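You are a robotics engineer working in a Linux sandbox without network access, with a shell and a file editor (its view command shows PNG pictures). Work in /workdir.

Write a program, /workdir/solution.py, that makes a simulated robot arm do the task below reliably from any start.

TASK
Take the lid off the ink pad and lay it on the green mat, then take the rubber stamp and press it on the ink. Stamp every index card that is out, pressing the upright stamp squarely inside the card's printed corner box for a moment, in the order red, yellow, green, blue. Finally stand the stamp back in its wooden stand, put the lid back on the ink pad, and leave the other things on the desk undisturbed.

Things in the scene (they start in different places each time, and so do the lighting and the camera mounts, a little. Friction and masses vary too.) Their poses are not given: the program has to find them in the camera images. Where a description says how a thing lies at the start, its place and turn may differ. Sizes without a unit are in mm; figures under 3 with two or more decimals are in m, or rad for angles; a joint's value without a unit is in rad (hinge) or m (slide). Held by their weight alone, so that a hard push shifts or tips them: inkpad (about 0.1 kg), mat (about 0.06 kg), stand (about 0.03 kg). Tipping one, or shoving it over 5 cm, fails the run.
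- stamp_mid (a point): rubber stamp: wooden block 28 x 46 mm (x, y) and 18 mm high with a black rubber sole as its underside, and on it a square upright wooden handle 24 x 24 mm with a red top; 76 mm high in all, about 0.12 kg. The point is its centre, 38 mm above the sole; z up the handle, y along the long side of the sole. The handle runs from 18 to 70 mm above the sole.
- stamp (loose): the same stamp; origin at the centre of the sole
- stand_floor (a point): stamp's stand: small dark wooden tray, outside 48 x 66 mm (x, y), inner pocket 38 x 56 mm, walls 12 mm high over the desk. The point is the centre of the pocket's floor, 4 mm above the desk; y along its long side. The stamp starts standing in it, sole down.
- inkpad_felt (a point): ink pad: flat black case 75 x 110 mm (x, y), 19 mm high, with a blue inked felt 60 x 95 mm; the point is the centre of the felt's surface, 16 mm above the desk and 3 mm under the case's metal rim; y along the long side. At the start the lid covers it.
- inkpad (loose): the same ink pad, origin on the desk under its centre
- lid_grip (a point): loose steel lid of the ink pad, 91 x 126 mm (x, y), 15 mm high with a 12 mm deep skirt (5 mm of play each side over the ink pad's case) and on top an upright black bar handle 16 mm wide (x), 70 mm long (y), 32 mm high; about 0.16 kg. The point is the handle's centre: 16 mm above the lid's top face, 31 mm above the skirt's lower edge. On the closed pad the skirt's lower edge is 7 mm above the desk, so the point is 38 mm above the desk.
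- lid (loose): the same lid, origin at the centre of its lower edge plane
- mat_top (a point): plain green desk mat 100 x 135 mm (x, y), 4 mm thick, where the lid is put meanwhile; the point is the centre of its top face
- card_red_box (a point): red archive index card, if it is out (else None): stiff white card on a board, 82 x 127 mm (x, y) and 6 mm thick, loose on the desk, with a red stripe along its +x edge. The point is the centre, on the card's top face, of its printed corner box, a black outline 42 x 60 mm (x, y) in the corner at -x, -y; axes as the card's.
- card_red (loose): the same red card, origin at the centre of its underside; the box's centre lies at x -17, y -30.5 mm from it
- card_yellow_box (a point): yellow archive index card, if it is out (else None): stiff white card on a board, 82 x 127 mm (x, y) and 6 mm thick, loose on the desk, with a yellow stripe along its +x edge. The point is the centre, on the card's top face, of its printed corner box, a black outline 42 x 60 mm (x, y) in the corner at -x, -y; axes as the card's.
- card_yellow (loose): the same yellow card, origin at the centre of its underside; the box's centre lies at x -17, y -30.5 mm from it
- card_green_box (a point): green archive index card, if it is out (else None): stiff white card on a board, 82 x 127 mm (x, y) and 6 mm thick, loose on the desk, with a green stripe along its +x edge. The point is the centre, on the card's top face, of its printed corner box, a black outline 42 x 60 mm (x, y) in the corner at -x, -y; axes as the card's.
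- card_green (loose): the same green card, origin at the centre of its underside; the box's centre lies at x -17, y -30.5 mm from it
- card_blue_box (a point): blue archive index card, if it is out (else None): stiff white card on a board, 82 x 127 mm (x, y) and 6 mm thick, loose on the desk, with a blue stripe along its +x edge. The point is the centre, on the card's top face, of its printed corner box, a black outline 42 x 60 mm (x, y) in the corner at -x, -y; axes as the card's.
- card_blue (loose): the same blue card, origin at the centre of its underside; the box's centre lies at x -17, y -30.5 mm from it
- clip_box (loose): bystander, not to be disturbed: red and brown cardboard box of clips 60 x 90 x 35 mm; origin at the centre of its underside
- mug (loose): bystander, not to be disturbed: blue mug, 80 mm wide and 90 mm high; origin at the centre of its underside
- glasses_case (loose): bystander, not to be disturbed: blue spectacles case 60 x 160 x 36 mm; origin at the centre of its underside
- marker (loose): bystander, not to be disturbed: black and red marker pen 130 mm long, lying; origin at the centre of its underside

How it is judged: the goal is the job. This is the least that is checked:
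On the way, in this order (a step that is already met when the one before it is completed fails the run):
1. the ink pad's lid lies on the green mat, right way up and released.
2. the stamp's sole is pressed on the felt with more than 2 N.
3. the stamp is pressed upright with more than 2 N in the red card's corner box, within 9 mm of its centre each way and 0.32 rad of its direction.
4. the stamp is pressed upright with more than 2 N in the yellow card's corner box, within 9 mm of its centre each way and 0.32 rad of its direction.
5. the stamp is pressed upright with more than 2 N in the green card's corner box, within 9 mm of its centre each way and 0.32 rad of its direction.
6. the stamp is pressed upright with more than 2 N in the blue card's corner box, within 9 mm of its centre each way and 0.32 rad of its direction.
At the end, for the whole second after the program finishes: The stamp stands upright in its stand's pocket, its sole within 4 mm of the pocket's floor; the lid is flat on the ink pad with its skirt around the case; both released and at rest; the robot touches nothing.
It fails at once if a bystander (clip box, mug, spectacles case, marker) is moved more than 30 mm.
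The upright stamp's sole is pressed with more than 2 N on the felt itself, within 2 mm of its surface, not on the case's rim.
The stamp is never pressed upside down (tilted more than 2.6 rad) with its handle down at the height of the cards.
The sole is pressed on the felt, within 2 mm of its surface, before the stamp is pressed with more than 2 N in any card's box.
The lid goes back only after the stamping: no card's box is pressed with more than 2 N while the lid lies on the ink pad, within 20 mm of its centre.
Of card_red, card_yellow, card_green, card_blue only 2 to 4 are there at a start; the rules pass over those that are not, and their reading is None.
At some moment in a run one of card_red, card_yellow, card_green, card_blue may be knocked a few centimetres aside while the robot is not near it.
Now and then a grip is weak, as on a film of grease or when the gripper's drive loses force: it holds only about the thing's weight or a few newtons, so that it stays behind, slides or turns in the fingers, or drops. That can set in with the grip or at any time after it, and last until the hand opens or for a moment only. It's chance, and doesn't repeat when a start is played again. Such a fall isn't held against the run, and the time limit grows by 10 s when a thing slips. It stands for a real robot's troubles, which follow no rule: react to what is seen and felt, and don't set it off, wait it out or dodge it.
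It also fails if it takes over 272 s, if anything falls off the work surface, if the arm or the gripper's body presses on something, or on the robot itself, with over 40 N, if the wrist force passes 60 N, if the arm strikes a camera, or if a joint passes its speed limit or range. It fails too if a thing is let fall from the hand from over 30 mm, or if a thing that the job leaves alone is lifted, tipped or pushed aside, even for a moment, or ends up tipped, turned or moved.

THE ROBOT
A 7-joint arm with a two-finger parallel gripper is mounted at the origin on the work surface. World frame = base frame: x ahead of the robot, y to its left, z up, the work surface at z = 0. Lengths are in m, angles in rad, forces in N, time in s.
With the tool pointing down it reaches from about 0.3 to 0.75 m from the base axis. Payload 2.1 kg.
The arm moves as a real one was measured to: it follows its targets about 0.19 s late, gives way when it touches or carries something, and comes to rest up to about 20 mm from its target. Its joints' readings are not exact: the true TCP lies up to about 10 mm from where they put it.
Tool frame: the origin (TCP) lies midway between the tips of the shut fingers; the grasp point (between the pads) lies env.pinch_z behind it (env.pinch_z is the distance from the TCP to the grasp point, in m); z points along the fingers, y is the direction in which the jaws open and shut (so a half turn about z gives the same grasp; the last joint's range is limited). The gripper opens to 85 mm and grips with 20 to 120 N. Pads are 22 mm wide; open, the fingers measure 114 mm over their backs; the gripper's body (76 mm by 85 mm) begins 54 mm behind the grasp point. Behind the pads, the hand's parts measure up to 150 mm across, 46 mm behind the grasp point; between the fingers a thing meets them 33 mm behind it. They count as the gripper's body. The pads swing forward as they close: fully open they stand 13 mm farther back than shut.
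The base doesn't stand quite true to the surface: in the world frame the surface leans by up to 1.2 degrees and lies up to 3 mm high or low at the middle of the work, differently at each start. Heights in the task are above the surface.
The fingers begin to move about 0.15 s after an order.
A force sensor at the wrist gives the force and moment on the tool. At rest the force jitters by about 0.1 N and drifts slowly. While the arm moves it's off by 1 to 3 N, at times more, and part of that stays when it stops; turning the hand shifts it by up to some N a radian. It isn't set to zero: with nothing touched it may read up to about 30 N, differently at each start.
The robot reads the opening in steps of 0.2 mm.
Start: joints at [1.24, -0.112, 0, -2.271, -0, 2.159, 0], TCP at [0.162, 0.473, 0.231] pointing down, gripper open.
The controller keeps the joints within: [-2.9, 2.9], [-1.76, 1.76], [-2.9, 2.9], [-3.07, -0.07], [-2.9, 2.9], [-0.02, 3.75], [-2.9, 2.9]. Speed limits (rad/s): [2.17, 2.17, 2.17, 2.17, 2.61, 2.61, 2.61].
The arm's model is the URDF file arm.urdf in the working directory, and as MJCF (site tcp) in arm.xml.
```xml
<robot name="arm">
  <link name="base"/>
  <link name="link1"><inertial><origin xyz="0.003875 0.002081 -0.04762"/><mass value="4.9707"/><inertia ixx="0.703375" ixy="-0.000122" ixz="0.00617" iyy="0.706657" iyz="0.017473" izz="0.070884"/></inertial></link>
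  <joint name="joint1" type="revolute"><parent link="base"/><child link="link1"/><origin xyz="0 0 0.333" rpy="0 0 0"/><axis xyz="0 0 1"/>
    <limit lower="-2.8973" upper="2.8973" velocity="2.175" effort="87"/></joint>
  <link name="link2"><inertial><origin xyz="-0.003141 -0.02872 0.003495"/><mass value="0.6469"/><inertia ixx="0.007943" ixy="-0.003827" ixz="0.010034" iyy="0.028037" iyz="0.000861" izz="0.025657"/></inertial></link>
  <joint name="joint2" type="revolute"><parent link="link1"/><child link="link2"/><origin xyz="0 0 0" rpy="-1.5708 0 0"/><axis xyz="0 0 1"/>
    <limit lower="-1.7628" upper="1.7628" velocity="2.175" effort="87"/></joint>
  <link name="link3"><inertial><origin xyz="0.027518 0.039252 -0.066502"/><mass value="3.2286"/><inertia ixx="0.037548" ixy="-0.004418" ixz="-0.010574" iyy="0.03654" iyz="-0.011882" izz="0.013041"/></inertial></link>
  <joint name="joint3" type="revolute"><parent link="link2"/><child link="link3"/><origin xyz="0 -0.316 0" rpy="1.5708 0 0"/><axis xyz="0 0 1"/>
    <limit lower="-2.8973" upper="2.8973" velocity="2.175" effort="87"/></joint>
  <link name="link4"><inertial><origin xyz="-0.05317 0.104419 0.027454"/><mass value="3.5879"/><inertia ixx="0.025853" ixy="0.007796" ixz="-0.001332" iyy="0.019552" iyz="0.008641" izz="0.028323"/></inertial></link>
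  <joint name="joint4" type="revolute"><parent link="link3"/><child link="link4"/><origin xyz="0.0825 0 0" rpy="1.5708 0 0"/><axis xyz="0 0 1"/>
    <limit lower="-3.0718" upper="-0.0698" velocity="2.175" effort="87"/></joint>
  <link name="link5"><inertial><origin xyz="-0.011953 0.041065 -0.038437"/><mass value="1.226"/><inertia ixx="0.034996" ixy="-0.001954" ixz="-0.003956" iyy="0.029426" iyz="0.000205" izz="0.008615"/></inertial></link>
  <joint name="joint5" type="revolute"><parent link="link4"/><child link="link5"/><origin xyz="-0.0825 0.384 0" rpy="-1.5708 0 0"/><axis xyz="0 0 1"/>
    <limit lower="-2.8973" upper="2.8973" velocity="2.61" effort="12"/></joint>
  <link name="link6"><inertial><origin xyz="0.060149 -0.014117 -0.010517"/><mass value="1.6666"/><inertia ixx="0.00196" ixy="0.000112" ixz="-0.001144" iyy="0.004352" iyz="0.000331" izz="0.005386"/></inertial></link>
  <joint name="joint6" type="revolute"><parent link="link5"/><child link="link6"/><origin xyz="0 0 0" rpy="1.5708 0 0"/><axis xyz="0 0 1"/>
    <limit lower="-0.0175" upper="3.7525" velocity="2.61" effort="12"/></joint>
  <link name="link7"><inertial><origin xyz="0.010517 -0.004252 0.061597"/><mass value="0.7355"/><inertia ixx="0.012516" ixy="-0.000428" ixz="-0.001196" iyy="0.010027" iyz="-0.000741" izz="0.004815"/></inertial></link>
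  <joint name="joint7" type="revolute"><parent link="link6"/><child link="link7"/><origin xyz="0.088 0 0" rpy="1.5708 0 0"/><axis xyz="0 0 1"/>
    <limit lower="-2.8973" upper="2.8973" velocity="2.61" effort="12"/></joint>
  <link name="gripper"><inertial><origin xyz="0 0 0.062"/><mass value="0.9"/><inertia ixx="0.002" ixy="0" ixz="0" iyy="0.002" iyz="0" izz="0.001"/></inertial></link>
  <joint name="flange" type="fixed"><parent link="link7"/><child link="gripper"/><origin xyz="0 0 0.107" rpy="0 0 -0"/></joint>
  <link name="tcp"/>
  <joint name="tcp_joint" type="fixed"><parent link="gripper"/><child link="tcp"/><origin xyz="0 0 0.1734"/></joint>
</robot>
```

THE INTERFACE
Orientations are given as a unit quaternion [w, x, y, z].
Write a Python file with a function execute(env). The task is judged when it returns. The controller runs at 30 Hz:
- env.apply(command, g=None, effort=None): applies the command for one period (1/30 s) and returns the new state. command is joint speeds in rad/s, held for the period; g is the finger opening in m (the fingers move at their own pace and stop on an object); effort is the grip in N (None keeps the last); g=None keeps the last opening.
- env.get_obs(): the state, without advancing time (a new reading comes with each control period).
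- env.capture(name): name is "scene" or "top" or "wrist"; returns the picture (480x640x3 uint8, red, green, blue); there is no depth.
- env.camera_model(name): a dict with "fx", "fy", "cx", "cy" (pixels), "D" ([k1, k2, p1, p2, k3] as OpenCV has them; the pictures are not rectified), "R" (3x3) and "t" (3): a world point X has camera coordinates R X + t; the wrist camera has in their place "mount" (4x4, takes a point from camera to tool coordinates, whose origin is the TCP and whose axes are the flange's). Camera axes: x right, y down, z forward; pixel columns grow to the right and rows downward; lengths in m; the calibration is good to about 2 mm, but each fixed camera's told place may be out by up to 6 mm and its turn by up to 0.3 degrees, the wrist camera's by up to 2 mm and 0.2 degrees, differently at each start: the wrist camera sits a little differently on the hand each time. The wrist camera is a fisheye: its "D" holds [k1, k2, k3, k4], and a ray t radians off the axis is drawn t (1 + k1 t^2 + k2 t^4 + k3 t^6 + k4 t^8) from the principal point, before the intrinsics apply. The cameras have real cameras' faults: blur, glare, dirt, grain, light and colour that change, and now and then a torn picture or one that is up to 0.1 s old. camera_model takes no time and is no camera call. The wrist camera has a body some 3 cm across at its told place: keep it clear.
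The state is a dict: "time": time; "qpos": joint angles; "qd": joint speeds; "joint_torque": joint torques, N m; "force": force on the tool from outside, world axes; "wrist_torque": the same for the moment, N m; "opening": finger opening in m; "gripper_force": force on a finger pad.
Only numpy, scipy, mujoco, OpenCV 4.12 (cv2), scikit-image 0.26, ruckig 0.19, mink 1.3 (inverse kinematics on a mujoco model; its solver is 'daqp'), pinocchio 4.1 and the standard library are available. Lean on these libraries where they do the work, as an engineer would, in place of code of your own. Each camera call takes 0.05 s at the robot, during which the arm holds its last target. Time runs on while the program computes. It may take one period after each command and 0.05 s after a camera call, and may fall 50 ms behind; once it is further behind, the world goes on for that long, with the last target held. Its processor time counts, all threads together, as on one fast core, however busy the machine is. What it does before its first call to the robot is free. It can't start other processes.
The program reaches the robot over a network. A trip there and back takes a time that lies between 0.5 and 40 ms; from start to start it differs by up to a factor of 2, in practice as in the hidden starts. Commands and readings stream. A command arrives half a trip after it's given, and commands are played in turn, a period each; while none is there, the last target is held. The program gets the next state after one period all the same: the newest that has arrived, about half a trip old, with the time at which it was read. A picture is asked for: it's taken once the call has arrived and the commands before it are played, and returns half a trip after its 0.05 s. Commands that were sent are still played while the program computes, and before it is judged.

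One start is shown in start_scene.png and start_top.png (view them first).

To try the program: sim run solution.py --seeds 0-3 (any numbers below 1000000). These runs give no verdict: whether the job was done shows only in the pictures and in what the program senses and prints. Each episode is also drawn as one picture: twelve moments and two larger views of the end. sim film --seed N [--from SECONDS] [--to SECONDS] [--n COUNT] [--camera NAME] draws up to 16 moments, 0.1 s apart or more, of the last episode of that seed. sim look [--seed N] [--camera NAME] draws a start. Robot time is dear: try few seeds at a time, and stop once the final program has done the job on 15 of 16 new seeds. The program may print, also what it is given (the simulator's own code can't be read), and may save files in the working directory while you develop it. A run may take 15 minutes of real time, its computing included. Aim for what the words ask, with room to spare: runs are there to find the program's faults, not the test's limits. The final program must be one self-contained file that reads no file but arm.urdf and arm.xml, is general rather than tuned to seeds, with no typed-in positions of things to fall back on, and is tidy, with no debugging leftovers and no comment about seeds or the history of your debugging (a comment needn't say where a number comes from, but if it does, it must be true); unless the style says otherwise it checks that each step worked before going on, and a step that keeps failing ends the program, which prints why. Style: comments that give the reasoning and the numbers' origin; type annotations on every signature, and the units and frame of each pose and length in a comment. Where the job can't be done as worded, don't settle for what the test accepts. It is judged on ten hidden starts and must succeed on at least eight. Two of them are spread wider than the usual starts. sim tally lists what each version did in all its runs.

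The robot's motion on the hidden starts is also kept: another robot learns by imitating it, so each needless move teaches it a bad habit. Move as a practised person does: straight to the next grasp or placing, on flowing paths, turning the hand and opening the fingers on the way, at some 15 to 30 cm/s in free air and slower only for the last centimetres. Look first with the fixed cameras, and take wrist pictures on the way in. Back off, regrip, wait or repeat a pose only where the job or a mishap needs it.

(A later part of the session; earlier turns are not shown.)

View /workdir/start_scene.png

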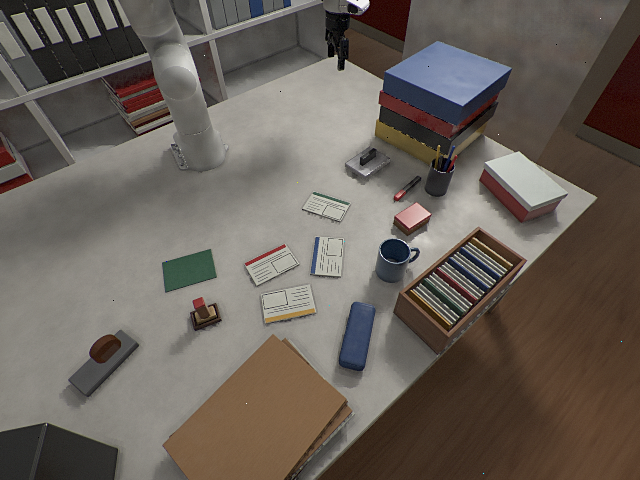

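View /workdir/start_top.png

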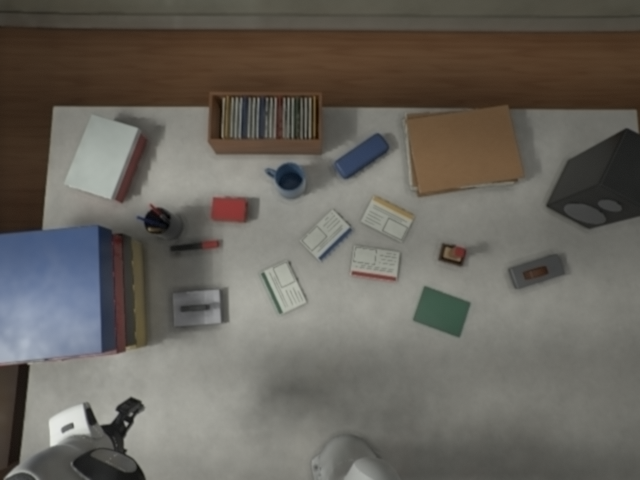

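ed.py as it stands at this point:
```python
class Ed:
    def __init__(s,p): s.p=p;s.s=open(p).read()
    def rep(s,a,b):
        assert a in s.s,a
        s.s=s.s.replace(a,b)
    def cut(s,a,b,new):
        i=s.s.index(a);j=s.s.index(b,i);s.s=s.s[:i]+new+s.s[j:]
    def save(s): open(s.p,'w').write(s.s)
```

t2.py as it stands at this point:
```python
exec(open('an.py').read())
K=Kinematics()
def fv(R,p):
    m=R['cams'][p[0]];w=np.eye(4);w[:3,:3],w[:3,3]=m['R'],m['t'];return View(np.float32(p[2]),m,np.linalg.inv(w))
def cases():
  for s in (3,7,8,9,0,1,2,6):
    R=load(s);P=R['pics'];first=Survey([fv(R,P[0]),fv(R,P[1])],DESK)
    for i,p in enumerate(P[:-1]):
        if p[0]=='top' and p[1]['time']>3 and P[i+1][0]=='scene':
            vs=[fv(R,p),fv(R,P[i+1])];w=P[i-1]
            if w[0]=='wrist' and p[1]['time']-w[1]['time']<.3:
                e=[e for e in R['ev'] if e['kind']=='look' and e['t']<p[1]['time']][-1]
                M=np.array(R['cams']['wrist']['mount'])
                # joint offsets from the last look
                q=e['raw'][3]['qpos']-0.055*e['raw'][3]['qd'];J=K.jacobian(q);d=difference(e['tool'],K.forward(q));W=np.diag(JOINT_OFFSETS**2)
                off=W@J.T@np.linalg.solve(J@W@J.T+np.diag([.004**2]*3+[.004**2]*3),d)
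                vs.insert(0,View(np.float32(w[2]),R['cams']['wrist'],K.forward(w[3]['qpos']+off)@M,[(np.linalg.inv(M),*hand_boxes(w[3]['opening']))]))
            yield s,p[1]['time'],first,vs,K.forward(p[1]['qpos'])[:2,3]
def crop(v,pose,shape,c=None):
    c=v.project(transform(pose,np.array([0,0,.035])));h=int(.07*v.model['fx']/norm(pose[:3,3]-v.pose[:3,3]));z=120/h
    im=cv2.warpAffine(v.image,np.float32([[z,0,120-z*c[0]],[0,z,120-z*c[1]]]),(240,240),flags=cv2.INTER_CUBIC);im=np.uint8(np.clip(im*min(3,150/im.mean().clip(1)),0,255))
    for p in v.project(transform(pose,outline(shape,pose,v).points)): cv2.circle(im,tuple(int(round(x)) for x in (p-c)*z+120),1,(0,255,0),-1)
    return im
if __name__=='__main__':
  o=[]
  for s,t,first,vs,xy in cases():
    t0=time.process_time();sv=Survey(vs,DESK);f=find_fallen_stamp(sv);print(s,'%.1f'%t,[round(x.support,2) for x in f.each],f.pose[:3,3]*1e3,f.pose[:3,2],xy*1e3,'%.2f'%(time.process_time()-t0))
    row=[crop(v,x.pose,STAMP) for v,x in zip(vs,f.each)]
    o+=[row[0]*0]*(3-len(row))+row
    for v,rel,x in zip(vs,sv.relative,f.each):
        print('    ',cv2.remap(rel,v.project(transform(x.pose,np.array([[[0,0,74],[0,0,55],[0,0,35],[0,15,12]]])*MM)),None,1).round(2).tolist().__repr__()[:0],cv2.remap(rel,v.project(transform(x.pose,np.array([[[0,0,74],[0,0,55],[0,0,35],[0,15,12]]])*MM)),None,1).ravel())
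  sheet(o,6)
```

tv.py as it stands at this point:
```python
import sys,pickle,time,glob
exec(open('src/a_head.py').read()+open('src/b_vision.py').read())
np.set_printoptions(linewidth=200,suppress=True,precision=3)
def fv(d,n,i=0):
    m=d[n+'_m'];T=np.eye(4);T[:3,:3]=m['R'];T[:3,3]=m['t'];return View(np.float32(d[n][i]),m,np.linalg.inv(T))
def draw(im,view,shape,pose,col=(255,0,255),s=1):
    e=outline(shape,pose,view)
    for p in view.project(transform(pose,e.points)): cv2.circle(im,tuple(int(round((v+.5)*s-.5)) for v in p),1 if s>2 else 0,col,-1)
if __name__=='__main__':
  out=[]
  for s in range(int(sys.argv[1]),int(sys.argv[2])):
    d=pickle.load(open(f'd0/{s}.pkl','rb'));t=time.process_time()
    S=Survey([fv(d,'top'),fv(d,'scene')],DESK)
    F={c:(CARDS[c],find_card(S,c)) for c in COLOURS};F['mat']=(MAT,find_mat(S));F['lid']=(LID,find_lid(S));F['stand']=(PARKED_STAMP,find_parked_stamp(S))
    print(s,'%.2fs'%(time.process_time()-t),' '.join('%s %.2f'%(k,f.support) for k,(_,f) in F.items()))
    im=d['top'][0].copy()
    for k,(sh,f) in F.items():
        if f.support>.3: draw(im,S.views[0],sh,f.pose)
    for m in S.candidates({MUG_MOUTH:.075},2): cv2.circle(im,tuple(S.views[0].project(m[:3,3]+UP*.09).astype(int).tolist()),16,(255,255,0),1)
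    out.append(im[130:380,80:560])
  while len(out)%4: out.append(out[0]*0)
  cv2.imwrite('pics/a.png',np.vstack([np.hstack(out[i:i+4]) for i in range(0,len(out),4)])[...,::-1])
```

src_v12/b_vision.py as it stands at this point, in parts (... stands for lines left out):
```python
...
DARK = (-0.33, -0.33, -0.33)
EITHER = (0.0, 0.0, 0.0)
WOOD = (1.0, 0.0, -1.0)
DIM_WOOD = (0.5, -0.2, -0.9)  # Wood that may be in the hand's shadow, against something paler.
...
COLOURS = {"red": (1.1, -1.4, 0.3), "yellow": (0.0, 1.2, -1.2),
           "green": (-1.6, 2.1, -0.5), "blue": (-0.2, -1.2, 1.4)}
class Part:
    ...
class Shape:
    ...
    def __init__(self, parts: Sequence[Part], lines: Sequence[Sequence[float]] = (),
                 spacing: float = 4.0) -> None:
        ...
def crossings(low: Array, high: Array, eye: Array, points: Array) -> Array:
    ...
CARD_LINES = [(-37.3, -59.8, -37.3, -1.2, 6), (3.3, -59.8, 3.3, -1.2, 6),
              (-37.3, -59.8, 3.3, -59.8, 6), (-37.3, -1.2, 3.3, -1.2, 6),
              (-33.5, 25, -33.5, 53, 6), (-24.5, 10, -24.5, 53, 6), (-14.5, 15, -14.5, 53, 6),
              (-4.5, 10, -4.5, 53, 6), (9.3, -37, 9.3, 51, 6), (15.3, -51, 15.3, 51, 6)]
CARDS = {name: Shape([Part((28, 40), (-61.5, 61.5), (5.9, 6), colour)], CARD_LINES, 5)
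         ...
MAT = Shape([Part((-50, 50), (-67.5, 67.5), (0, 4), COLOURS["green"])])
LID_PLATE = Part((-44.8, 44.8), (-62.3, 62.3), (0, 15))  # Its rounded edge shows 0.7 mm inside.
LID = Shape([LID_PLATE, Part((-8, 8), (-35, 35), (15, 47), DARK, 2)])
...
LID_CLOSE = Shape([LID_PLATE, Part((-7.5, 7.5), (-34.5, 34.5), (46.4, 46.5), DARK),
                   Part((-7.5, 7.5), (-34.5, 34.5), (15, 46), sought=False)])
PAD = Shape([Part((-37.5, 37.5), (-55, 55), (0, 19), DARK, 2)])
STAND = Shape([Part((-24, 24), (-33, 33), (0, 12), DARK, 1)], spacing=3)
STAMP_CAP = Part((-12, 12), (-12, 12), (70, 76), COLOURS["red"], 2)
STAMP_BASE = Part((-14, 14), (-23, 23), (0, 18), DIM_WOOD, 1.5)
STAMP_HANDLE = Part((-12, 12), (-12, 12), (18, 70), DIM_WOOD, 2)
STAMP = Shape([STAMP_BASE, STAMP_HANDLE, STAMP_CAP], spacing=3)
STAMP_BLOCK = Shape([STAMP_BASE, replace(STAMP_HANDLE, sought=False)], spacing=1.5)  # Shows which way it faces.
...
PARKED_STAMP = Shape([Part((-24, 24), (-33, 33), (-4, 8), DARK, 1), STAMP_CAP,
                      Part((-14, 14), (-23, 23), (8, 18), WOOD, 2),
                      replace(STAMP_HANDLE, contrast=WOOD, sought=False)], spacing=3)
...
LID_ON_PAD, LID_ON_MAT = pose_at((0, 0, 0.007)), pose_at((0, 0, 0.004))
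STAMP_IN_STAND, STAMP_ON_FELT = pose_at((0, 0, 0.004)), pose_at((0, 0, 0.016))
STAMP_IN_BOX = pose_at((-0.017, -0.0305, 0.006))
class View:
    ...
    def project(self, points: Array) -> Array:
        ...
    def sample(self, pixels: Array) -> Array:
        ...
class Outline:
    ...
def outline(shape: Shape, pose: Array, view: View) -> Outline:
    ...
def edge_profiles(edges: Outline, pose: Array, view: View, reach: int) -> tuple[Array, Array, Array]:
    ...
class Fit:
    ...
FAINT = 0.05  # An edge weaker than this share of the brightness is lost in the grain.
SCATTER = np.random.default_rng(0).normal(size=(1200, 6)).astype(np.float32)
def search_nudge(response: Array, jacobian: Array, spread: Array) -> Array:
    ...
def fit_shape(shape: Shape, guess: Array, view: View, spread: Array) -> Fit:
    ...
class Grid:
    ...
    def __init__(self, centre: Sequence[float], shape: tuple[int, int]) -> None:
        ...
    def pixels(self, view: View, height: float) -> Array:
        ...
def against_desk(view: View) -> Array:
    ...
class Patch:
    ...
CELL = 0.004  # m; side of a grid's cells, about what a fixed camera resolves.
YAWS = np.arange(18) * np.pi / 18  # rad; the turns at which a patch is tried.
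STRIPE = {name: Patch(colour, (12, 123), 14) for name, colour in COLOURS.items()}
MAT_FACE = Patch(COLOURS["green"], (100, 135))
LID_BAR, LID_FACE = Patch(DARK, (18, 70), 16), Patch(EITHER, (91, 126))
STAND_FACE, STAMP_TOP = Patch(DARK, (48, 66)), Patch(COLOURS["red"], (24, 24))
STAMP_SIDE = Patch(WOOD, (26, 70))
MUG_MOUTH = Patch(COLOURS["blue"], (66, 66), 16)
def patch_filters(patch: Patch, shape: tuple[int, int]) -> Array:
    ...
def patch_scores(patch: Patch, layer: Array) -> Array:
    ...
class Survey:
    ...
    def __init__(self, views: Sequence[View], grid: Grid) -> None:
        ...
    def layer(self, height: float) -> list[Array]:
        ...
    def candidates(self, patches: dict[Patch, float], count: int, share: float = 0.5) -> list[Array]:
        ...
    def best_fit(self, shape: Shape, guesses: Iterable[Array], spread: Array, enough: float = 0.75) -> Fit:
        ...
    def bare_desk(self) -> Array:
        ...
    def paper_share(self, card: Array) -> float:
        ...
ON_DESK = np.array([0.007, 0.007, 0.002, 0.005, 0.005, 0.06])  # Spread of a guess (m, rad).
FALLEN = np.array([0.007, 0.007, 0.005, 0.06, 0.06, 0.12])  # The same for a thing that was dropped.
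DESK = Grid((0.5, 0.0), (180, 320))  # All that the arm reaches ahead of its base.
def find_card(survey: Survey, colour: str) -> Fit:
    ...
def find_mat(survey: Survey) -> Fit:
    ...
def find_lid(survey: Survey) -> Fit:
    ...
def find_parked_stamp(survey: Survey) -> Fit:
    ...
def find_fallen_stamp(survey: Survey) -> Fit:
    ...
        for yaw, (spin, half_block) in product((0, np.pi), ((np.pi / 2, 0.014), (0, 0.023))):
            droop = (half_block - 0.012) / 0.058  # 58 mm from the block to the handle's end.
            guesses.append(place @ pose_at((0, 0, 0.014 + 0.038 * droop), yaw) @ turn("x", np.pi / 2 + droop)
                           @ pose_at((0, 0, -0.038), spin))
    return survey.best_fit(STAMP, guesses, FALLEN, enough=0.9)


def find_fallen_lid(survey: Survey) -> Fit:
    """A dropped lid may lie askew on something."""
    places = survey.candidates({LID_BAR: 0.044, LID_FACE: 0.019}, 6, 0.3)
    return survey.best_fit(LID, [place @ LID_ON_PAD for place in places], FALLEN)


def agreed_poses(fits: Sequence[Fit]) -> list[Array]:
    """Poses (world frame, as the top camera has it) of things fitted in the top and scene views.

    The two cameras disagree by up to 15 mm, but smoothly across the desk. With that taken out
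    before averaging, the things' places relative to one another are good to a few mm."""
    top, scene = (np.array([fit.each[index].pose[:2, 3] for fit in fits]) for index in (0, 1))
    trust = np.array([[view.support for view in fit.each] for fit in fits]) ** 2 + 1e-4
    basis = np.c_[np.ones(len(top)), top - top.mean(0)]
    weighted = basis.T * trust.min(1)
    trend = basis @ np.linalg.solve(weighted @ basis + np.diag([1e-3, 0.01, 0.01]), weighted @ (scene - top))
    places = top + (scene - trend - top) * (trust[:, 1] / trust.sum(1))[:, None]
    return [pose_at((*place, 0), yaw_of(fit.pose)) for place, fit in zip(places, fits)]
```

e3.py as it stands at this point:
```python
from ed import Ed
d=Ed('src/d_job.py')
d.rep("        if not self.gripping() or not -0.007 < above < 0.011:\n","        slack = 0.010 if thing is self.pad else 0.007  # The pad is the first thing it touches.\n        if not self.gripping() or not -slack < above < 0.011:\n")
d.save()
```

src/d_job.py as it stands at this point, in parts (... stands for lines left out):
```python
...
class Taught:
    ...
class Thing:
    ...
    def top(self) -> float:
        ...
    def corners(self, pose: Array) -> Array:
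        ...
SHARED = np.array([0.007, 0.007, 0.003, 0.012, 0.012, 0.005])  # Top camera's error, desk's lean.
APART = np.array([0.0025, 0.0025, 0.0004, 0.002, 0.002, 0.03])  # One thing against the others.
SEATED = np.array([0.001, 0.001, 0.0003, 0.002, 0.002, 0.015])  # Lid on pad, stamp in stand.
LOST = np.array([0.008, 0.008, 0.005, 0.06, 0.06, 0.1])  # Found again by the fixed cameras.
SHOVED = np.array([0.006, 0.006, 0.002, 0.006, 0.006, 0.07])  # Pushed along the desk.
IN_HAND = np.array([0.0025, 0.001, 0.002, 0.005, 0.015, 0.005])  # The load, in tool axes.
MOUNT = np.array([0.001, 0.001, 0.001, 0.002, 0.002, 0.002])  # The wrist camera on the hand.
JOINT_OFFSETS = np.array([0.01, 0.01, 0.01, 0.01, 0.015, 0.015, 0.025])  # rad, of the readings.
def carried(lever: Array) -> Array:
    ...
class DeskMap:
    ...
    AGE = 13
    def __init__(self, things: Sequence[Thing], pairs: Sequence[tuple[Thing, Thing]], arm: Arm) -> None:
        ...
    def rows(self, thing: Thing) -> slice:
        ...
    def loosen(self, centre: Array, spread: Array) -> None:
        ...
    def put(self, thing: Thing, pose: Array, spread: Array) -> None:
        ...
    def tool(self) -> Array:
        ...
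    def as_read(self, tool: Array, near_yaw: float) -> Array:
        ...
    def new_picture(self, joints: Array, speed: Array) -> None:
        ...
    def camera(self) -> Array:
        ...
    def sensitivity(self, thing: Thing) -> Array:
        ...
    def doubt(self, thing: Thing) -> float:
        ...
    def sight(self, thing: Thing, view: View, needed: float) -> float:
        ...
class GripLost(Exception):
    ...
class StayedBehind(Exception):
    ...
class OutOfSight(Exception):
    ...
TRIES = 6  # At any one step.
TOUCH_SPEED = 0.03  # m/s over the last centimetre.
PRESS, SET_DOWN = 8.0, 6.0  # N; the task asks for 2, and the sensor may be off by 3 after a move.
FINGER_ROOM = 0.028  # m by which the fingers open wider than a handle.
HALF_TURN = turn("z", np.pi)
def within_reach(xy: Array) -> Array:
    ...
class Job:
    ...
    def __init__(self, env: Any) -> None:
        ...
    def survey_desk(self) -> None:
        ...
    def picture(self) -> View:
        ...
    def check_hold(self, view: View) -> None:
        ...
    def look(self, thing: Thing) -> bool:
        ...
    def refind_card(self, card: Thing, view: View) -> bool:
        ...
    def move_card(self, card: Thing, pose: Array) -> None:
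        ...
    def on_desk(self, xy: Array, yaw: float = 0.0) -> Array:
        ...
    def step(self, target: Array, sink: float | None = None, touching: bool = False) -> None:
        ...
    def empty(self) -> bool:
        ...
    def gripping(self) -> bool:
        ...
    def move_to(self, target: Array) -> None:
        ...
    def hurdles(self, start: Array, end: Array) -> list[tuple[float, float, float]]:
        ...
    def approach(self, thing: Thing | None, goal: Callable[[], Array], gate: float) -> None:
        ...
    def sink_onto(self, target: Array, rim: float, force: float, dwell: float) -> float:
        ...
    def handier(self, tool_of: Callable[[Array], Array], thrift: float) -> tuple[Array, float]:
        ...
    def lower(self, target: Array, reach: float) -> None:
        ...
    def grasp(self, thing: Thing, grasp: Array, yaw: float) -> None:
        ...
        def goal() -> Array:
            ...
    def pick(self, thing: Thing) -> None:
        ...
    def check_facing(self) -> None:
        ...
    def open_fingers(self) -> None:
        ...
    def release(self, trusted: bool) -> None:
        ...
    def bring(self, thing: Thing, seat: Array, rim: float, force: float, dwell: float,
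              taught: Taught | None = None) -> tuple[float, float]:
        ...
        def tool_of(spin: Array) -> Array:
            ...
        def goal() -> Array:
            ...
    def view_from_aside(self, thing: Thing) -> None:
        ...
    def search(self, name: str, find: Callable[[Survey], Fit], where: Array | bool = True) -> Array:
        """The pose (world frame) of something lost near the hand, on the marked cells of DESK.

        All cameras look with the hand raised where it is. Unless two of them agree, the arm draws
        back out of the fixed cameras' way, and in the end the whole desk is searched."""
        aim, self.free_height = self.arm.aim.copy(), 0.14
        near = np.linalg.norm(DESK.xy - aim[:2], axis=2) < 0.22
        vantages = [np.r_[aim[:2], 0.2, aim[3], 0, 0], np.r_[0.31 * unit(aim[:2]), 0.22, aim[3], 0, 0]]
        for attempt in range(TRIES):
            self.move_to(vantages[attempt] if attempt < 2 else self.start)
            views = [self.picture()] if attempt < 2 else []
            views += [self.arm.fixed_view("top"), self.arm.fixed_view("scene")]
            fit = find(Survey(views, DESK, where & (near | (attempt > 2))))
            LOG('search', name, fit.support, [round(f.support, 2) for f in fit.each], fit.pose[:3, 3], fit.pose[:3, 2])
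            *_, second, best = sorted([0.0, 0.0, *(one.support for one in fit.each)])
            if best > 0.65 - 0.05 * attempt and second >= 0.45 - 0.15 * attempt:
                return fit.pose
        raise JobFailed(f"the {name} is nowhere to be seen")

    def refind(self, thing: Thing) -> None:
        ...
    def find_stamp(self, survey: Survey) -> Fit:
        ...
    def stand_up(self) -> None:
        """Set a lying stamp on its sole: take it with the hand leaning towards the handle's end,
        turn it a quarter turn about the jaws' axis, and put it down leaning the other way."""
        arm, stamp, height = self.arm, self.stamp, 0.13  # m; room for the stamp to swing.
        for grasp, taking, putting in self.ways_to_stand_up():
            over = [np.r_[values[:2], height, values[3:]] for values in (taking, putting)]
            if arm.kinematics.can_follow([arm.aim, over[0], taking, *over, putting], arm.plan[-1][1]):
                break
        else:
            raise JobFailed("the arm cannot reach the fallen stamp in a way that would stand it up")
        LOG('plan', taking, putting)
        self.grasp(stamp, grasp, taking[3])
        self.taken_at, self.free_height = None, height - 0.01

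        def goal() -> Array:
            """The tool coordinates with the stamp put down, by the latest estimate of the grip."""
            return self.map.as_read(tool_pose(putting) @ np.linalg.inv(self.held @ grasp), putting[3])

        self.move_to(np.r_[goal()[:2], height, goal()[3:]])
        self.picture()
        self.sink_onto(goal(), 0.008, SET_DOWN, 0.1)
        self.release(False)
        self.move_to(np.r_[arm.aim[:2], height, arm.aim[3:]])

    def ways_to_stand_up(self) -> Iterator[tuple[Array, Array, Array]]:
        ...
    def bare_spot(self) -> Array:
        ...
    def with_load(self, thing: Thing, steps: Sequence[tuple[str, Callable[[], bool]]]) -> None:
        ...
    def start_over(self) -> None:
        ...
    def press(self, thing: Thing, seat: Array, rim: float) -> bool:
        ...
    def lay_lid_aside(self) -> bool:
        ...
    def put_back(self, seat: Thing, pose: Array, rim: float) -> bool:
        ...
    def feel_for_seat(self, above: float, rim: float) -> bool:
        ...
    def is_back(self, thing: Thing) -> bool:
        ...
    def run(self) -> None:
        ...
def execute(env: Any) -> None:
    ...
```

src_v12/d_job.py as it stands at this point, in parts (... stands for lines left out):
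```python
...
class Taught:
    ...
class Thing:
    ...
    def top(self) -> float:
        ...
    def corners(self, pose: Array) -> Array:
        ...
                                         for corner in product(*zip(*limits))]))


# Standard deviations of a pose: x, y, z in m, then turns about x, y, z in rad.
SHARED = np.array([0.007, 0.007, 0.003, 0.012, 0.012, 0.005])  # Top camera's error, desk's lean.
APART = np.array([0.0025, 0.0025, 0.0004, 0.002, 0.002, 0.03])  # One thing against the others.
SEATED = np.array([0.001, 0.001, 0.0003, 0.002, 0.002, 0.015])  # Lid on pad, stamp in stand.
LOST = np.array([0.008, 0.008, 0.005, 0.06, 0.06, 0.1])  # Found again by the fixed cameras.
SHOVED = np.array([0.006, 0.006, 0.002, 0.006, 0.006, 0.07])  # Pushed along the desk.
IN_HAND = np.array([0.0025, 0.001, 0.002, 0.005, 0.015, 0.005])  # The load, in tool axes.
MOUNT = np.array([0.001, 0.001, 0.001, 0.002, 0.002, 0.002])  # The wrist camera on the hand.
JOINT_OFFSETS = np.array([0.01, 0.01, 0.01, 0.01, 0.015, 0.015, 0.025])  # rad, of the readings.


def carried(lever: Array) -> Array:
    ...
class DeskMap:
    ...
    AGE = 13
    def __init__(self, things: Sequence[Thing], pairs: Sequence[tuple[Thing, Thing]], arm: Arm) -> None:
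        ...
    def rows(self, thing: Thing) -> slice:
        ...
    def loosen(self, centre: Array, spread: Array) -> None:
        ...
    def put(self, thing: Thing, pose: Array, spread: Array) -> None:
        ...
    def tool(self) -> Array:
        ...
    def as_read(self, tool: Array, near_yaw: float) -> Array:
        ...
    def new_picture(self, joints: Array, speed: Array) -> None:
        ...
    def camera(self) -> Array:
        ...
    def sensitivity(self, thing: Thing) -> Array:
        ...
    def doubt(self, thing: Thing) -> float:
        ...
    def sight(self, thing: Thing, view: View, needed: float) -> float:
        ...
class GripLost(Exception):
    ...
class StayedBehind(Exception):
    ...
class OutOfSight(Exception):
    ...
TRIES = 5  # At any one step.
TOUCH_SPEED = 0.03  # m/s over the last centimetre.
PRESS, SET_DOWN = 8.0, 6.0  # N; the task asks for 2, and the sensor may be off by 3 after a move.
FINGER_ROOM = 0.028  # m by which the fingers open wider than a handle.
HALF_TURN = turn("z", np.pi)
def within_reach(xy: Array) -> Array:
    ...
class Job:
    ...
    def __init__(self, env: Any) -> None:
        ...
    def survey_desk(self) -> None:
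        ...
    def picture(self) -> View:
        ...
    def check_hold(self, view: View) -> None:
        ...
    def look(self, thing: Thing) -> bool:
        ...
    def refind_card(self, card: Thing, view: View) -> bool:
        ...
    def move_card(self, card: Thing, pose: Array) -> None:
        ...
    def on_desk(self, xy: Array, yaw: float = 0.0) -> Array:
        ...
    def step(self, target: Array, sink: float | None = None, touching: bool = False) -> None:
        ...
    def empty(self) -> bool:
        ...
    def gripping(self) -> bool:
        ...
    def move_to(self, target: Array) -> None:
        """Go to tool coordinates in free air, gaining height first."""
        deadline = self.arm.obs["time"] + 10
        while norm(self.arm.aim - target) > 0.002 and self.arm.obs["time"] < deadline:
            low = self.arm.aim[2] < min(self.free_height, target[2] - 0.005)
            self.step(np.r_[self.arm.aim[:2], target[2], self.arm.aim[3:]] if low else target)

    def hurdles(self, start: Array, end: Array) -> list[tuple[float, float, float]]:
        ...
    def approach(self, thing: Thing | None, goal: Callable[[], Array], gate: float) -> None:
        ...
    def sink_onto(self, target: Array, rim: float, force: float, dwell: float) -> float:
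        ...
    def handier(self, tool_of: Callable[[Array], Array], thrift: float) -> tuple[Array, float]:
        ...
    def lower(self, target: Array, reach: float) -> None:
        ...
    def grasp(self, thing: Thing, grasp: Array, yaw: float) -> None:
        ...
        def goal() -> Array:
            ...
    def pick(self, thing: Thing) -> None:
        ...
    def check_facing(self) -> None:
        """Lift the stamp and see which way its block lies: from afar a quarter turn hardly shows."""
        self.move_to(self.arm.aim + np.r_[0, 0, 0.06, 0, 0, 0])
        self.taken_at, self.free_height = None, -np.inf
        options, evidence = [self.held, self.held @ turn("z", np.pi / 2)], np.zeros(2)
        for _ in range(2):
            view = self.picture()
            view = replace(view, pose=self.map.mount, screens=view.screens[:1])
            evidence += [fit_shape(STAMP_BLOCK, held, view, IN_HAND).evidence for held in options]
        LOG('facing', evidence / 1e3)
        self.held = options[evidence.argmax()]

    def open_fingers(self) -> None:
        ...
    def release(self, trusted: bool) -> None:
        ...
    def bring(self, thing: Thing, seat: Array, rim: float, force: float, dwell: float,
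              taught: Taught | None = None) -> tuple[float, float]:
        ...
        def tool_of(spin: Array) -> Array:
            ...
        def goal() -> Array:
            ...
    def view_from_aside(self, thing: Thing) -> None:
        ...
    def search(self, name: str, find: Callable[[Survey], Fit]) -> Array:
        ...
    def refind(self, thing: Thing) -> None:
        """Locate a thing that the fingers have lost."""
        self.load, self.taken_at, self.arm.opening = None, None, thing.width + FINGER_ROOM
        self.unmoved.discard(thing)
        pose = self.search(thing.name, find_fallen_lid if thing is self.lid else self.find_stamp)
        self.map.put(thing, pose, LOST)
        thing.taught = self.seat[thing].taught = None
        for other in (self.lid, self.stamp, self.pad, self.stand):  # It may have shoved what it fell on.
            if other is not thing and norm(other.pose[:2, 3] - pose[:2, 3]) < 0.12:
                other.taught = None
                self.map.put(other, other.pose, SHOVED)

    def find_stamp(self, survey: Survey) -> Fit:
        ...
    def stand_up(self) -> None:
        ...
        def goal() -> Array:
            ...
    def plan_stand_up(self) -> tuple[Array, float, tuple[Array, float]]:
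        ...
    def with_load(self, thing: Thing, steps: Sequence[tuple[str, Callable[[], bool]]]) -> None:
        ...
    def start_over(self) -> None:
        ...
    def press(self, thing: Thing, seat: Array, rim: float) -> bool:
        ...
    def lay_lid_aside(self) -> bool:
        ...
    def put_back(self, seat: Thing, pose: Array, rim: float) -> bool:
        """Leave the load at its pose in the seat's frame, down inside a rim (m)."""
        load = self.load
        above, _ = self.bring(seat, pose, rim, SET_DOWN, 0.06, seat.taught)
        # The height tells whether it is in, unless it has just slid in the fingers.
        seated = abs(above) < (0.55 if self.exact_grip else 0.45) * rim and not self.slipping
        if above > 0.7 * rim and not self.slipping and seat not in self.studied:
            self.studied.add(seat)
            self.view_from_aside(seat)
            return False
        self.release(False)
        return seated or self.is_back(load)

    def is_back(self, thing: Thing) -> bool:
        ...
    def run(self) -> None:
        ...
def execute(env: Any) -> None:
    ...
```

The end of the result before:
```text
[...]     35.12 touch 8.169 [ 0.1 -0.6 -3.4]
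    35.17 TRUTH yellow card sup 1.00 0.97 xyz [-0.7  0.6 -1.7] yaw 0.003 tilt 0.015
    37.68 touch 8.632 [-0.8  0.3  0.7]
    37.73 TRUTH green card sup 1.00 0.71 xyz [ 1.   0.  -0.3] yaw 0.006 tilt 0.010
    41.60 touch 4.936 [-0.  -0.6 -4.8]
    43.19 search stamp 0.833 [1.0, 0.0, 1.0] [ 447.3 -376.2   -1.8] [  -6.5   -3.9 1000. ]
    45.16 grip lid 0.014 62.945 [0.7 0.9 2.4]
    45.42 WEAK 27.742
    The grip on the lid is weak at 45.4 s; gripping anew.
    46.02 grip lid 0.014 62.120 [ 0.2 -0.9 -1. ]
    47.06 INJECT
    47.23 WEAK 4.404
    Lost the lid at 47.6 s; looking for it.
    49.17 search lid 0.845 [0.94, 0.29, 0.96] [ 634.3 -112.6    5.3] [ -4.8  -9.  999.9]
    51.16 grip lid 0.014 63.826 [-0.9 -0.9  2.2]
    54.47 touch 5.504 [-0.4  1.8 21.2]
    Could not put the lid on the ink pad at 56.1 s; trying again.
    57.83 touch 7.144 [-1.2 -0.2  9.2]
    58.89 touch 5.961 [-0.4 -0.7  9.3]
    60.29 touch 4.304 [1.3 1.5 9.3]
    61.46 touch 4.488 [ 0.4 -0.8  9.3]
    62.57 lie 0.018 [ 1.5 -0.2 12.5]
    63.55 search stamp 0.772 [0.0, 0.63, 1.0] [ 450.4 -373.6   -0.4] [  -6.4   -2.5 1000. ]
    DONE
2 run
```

```bash
cd /workdir && export OMP_NUM_THREADS=1 && sim film --seed 106 --from 5 --to 19 --n 8 --camera top; ls -t pics | head -2; python - <<'E'
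exec(open('an.py').read())
R=load(106);print([(p[0],round(p[1]['time'],1)) for p in R['pics'] if p[0]!='wrist'])
E
```

```text
picture: /workdir/pics/part_2_106.png
part_2_106.png
film_66_106.png
[('top', 0.0), ('scene', 0.1), ('scene', 9.4), ('top', 11.9), ('scene', 12.0), ('top', 12.2), ('scene', 12.2), ('top', 12.4), ('scene', 12.5), ('top', 12.6), ('scene', 12.7), ('top', 17.9), ('scene', 18.0), ('top', 43.1), ('scene', 43.1), ('top', 49.1), ('scene', 49.1), ('top', 63.5), ('scene', 63.5), ('scene', 63.5), ('top', 63.7)]
```

```bash
cd /workdir && export OMP_NUM_THREADS=1 && cat > t6.py <<'E'
exec(open('t2.py').read().split("if __name__")[0])
R=load(106);P=[p for p in R['pics'] if p[0]!='wrist'];o=[]
for i in (3,5,11):
    sv=Survey([fv(R,P[i]),fv(R,P[i+1])],DESK)
    for v in sv.views:
        c=v.project(np.array([.64,.16,0])).astype(int);o.append(cv2.resize(np.uint8(v.image[c[1]-60:c[1]+60,c[0]-80:c[0]+80]),None,fx=4,fy=4,interpolation=cv2.INTER_CUBIC))
    for pl in sv.candidates({LID_BAR: 0.044, LID_FACE: 0.019}, 6, 0.3): print(i,pl[:2,3]*1e3,yaw_of(pl),[round(f.support,2) for f in sv.best_fit(LID,[pl@LID_ON_PAD],FALLEN).each])
    for pl in sv.candidates({LID_BAR: 0.044}, 4, 0.3): print('  bar',i,pl[:2,3]*1e3,yaw_of(pl),[round(f.support,2) for f in sv.best_fit(LID,[pl@LID_ON_PAD],FALLEN).each])
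sheet(o,2)
E
python t6.py
```

View /workdir/pics/a.png

```text
3 [ 492. -504.] 0.3490658503988659 [0.33, 0.17]
3 [644. 184.] 1.0471975511965976 [0.15, 0.45]
3 [620. 500.] 2.792526803190927 [0.23, 0.33]
3 [628. 112.] 0.8726646259971648 [0.35, 0.45]
3 [584. 408.] 0.6981317007977318 [0.15, 0.3]
3 [ 504. -544.] 0.17453292519943295 [0.17, 0.38]
  bar 3 [576. 384.] 2.9670597283903604 [0.22, 0.47]
  bar 3 [576. 552.] 0.3490658503988659 [0.13, 0.33]
  bar 3 [488. 244.] 1.3962634015954636 [0.17, 0.18]
  bar 3 [ 472. -340.] 1.0471975511965976 [0.03, 0.08]
5 [ 492. -504.] 0.3490658503988659 [0.32, 0.2]
5 [644. 188.] 1.0471975511965976 [0.17, 0.46]
5 [620. 500.] 2.792526803190927 [0.29, 0.34]
5 [628. 112.] 0.8726646259971648 [0.37, 0.36]
5 [584. 408.] 0.6981317007977318 [0.15, 0.32]
5 [ 504. -544.] 0.17453292519943295 [0.17, 0.4]
  bar 5 [576. 384.] 2.9670597283903604 [0.21, 0.42]
  bar 5 [576. 552.] 0.3490658503988659 [0.15, 0.38]
  bar 5 [488. 244.] 1.3962634015954636 [0.24, 0.2]
  bar 5 [ 472. -340.] 1.0471975511965976 [0.03, 0.07]
11 [656. 172.] 0.3490658503988659 [0.31, 0.69]
11 [476. 360.] 0.3490658503988659 [0.12, 0.42]
11 [ 492. -504.] 0.3490658503988659 [0.36, 0.16]
11 [532. 428.] 2.9670597283903604 [0.26, 0.55]
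11 [508. 320.] 1.3962634015954636 [0.15, 0.52]
11 [508. 484.] 2.0943951023931953 [0.03, 0.4]
  bar 11 [476. 356.] 0.5235987755982988 [0.12, 0.45]
  bar 11 [428. 356.] 0.6981317007977318 [0.01, 0.37]
  bar 11 [532. 420.] 0.17453292519943295 [0.26, 0.44]
  bar 11 [496. 320.] 0.5235987755982988 [0.33, 0.43]
```

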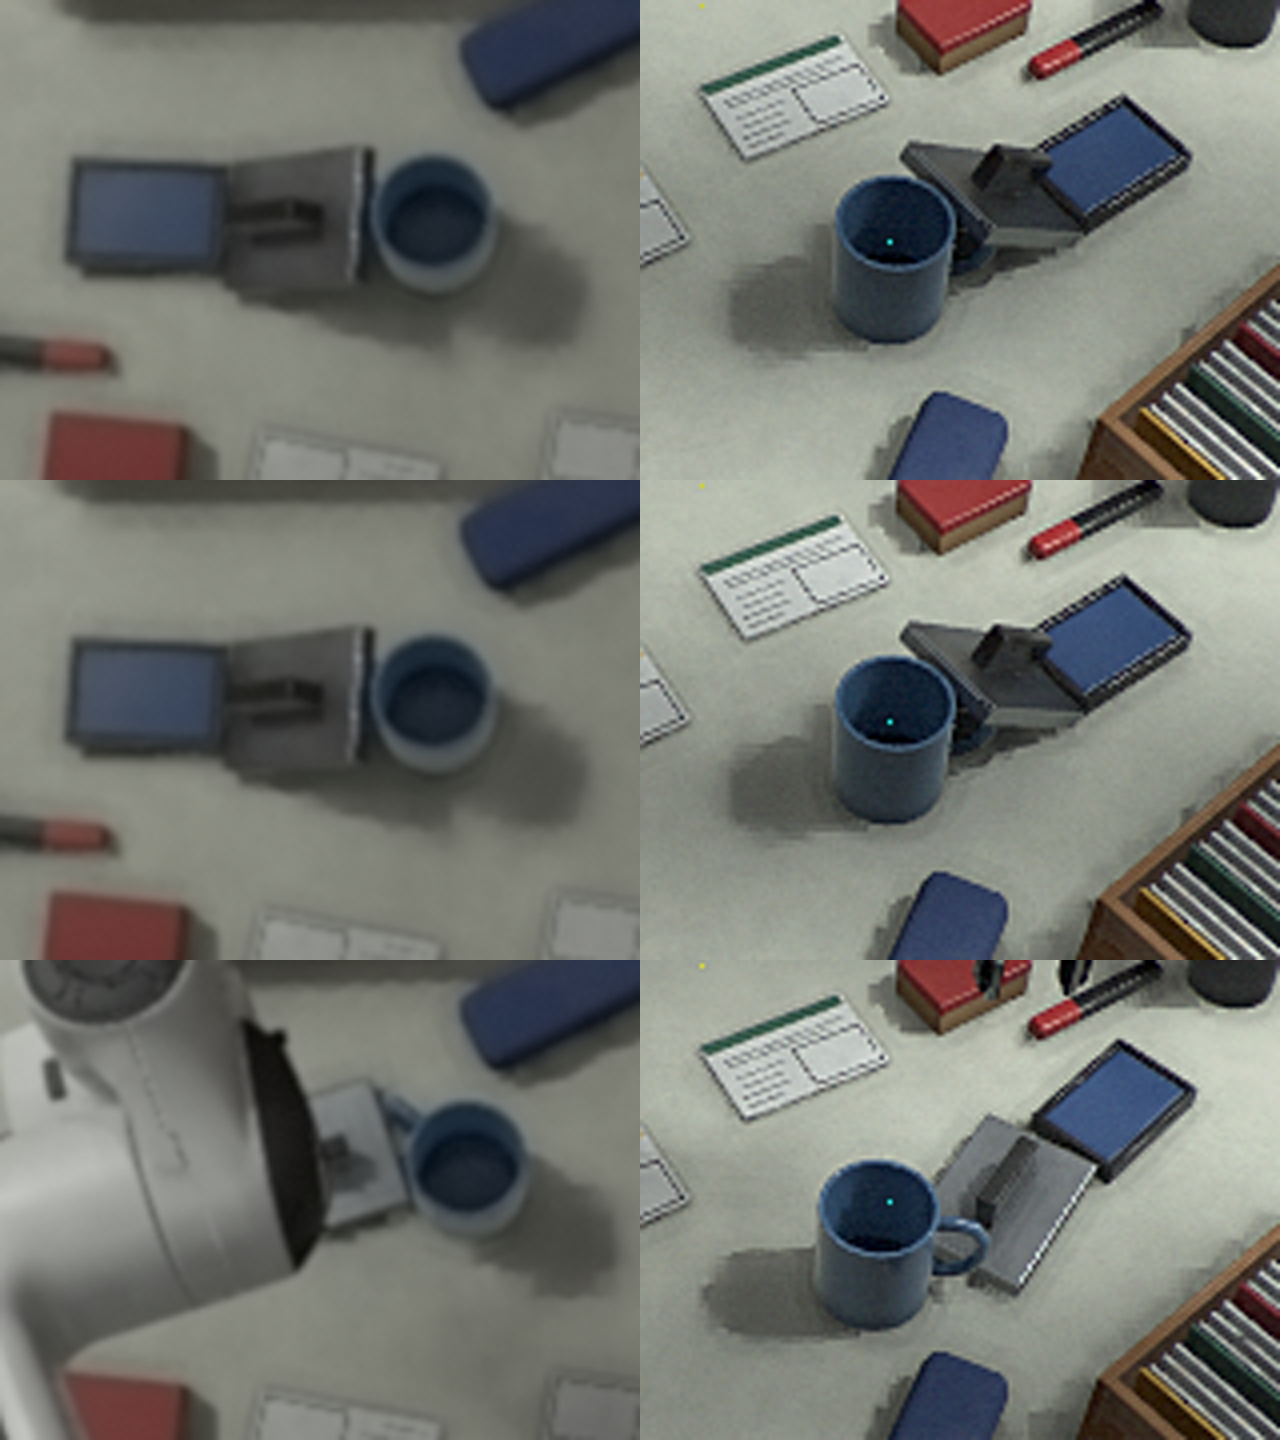

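```bash
cd /workdir && export OMP_NUM_THREADS=1 && cat > e5.py <<'E'
from ed import Ed
b=Ed('src/b_vision.py')
b.cut("def find_fallen_lid(","def agreed_poses",'''def find_fallen_lid(survey: Survey) -> Fit:
    """A dropped lid lies flat, or leans on something with one edge on the desk."""
    places = survey.candidates({LID_BAR: 0.044, LID_FACE: 0.019}, 5, 0.3)
    guesses = [place @ pose_at((0, 0, 0.003)) for place in places]
    for lean, place, yaw, (axis, half_side) in product((0.25, 0.55), places[:3], np.arange(12) * np.pi / 6,
                                                       (("x", 0.063), ("y", 0.0455))):
        leaning = place @ pose_at((0, 0, half_side * np.sin(lean)), yaw) @ turn(axis, lean)
        leaning[:2, 3] -= 0.03 * leaning[:2, 2]  # The handle, 30 mm up, is what was seen at the place.
        guesses.append(leaning)
    return survey.best_fit(LID, guesses, FALLEN, enough=0.7)


''')
b.save()
d=Ed('src/d_job.py')
d.rep("if best > 0.65 - 0.05 * attempt and second >= 0.45 - 0.15 * attempt:","if best > (0.6 if attempt else 0.65) and second >= 0.45 - 0.12 * attempt:")
d.rep('''        self.map.put(thing, pose, LOST)
        thing.taught = None
        for other''','''        lowest = thing.corners(pose)[:, 2].min()
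        if lowest < 0.012:  # On the desk or a card: the map knows that height better than they do.
            pose[2, 3] += self.on_desk(pose[:2, 3])[2, 3] + 0.002 - lowest
        self.map.put(thing, pose, LOST)
        thing.taught = None
        for other''')
d.rep("better than they do.","better than the cameras.")
d.rep("LOST = np.array([0.008, 0.008, 0.005,","LOST = np.array([0.008, 0.008, 0.003,")
d.rep("seated = abs(above) < (0.55","seated = -0.008 < above < (0.55")
d.rep('''            self.step(np.r_[self.arm.aim[:2], target[2], self.arm.aim[3:]] if low else target)
''','''            if not low:
                self.taken_at = None
            self.step(np.r_[self.arm.aim[:2], target[2], self.arm.aim[3:]] if low else target)
''')
d.rep("        self.taken_at, self.free_height = None, height - 0.01\n","        self.free_height = height - 0.01\n")
d.rep("        self.taken_at, self.free_height = None, -np.inf\n","        self.free_height = -np.inf\n")
d.save()
E
python e5.py; cat > t6.py <<'E'
exec(open('t2.py').read().split("if __name__")[0])
R=load(106);P=[p for p in R['pics'] if p[0]!='wrist'];o=[]
for i in (3,5,7,11,15):
    t=time.process_time();sv=Survey([fv(R,P[i]),fv(R,P[i+1])],DESK,np.linalg.norm(DESK.xy-(.65,0.05),axis=2)<.22);f=find_fallen_lid(sv)
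    print([round(x.support,2) for x in f.each],f.pose[:3,3]*1e3,f.pose[:3,2],time.process_time()-t)
    o+=[crop(v,x.pose,LID) for v,x in zip(sv.views,f.each)]
sheet(o,4)
E
python t6.py
```

View /workdir/pics/a.png

```text
[0.55, 0.77] [642.39 177.11  36.6 ] [0.04 0.54 0.84] 3.7611017029999996
[0.55, 0.65] [642.18 174.54  34.77] [0.04 0.57 0.82] 6.100046883999999
[0.63, 0.7] [643.2  175.02  34.85] [0.04 0.55 0.83] 6.083117940000001
[0.39, 0.66] [667.72 172.02   9.1 ] [-0.18 -0.08  0.98] 6.128654268000002
[0.19, 0.9] [ 633.73 -106.99    3.34] [ 0.02 -0.02  1.  ] 0.15886745199999908
```

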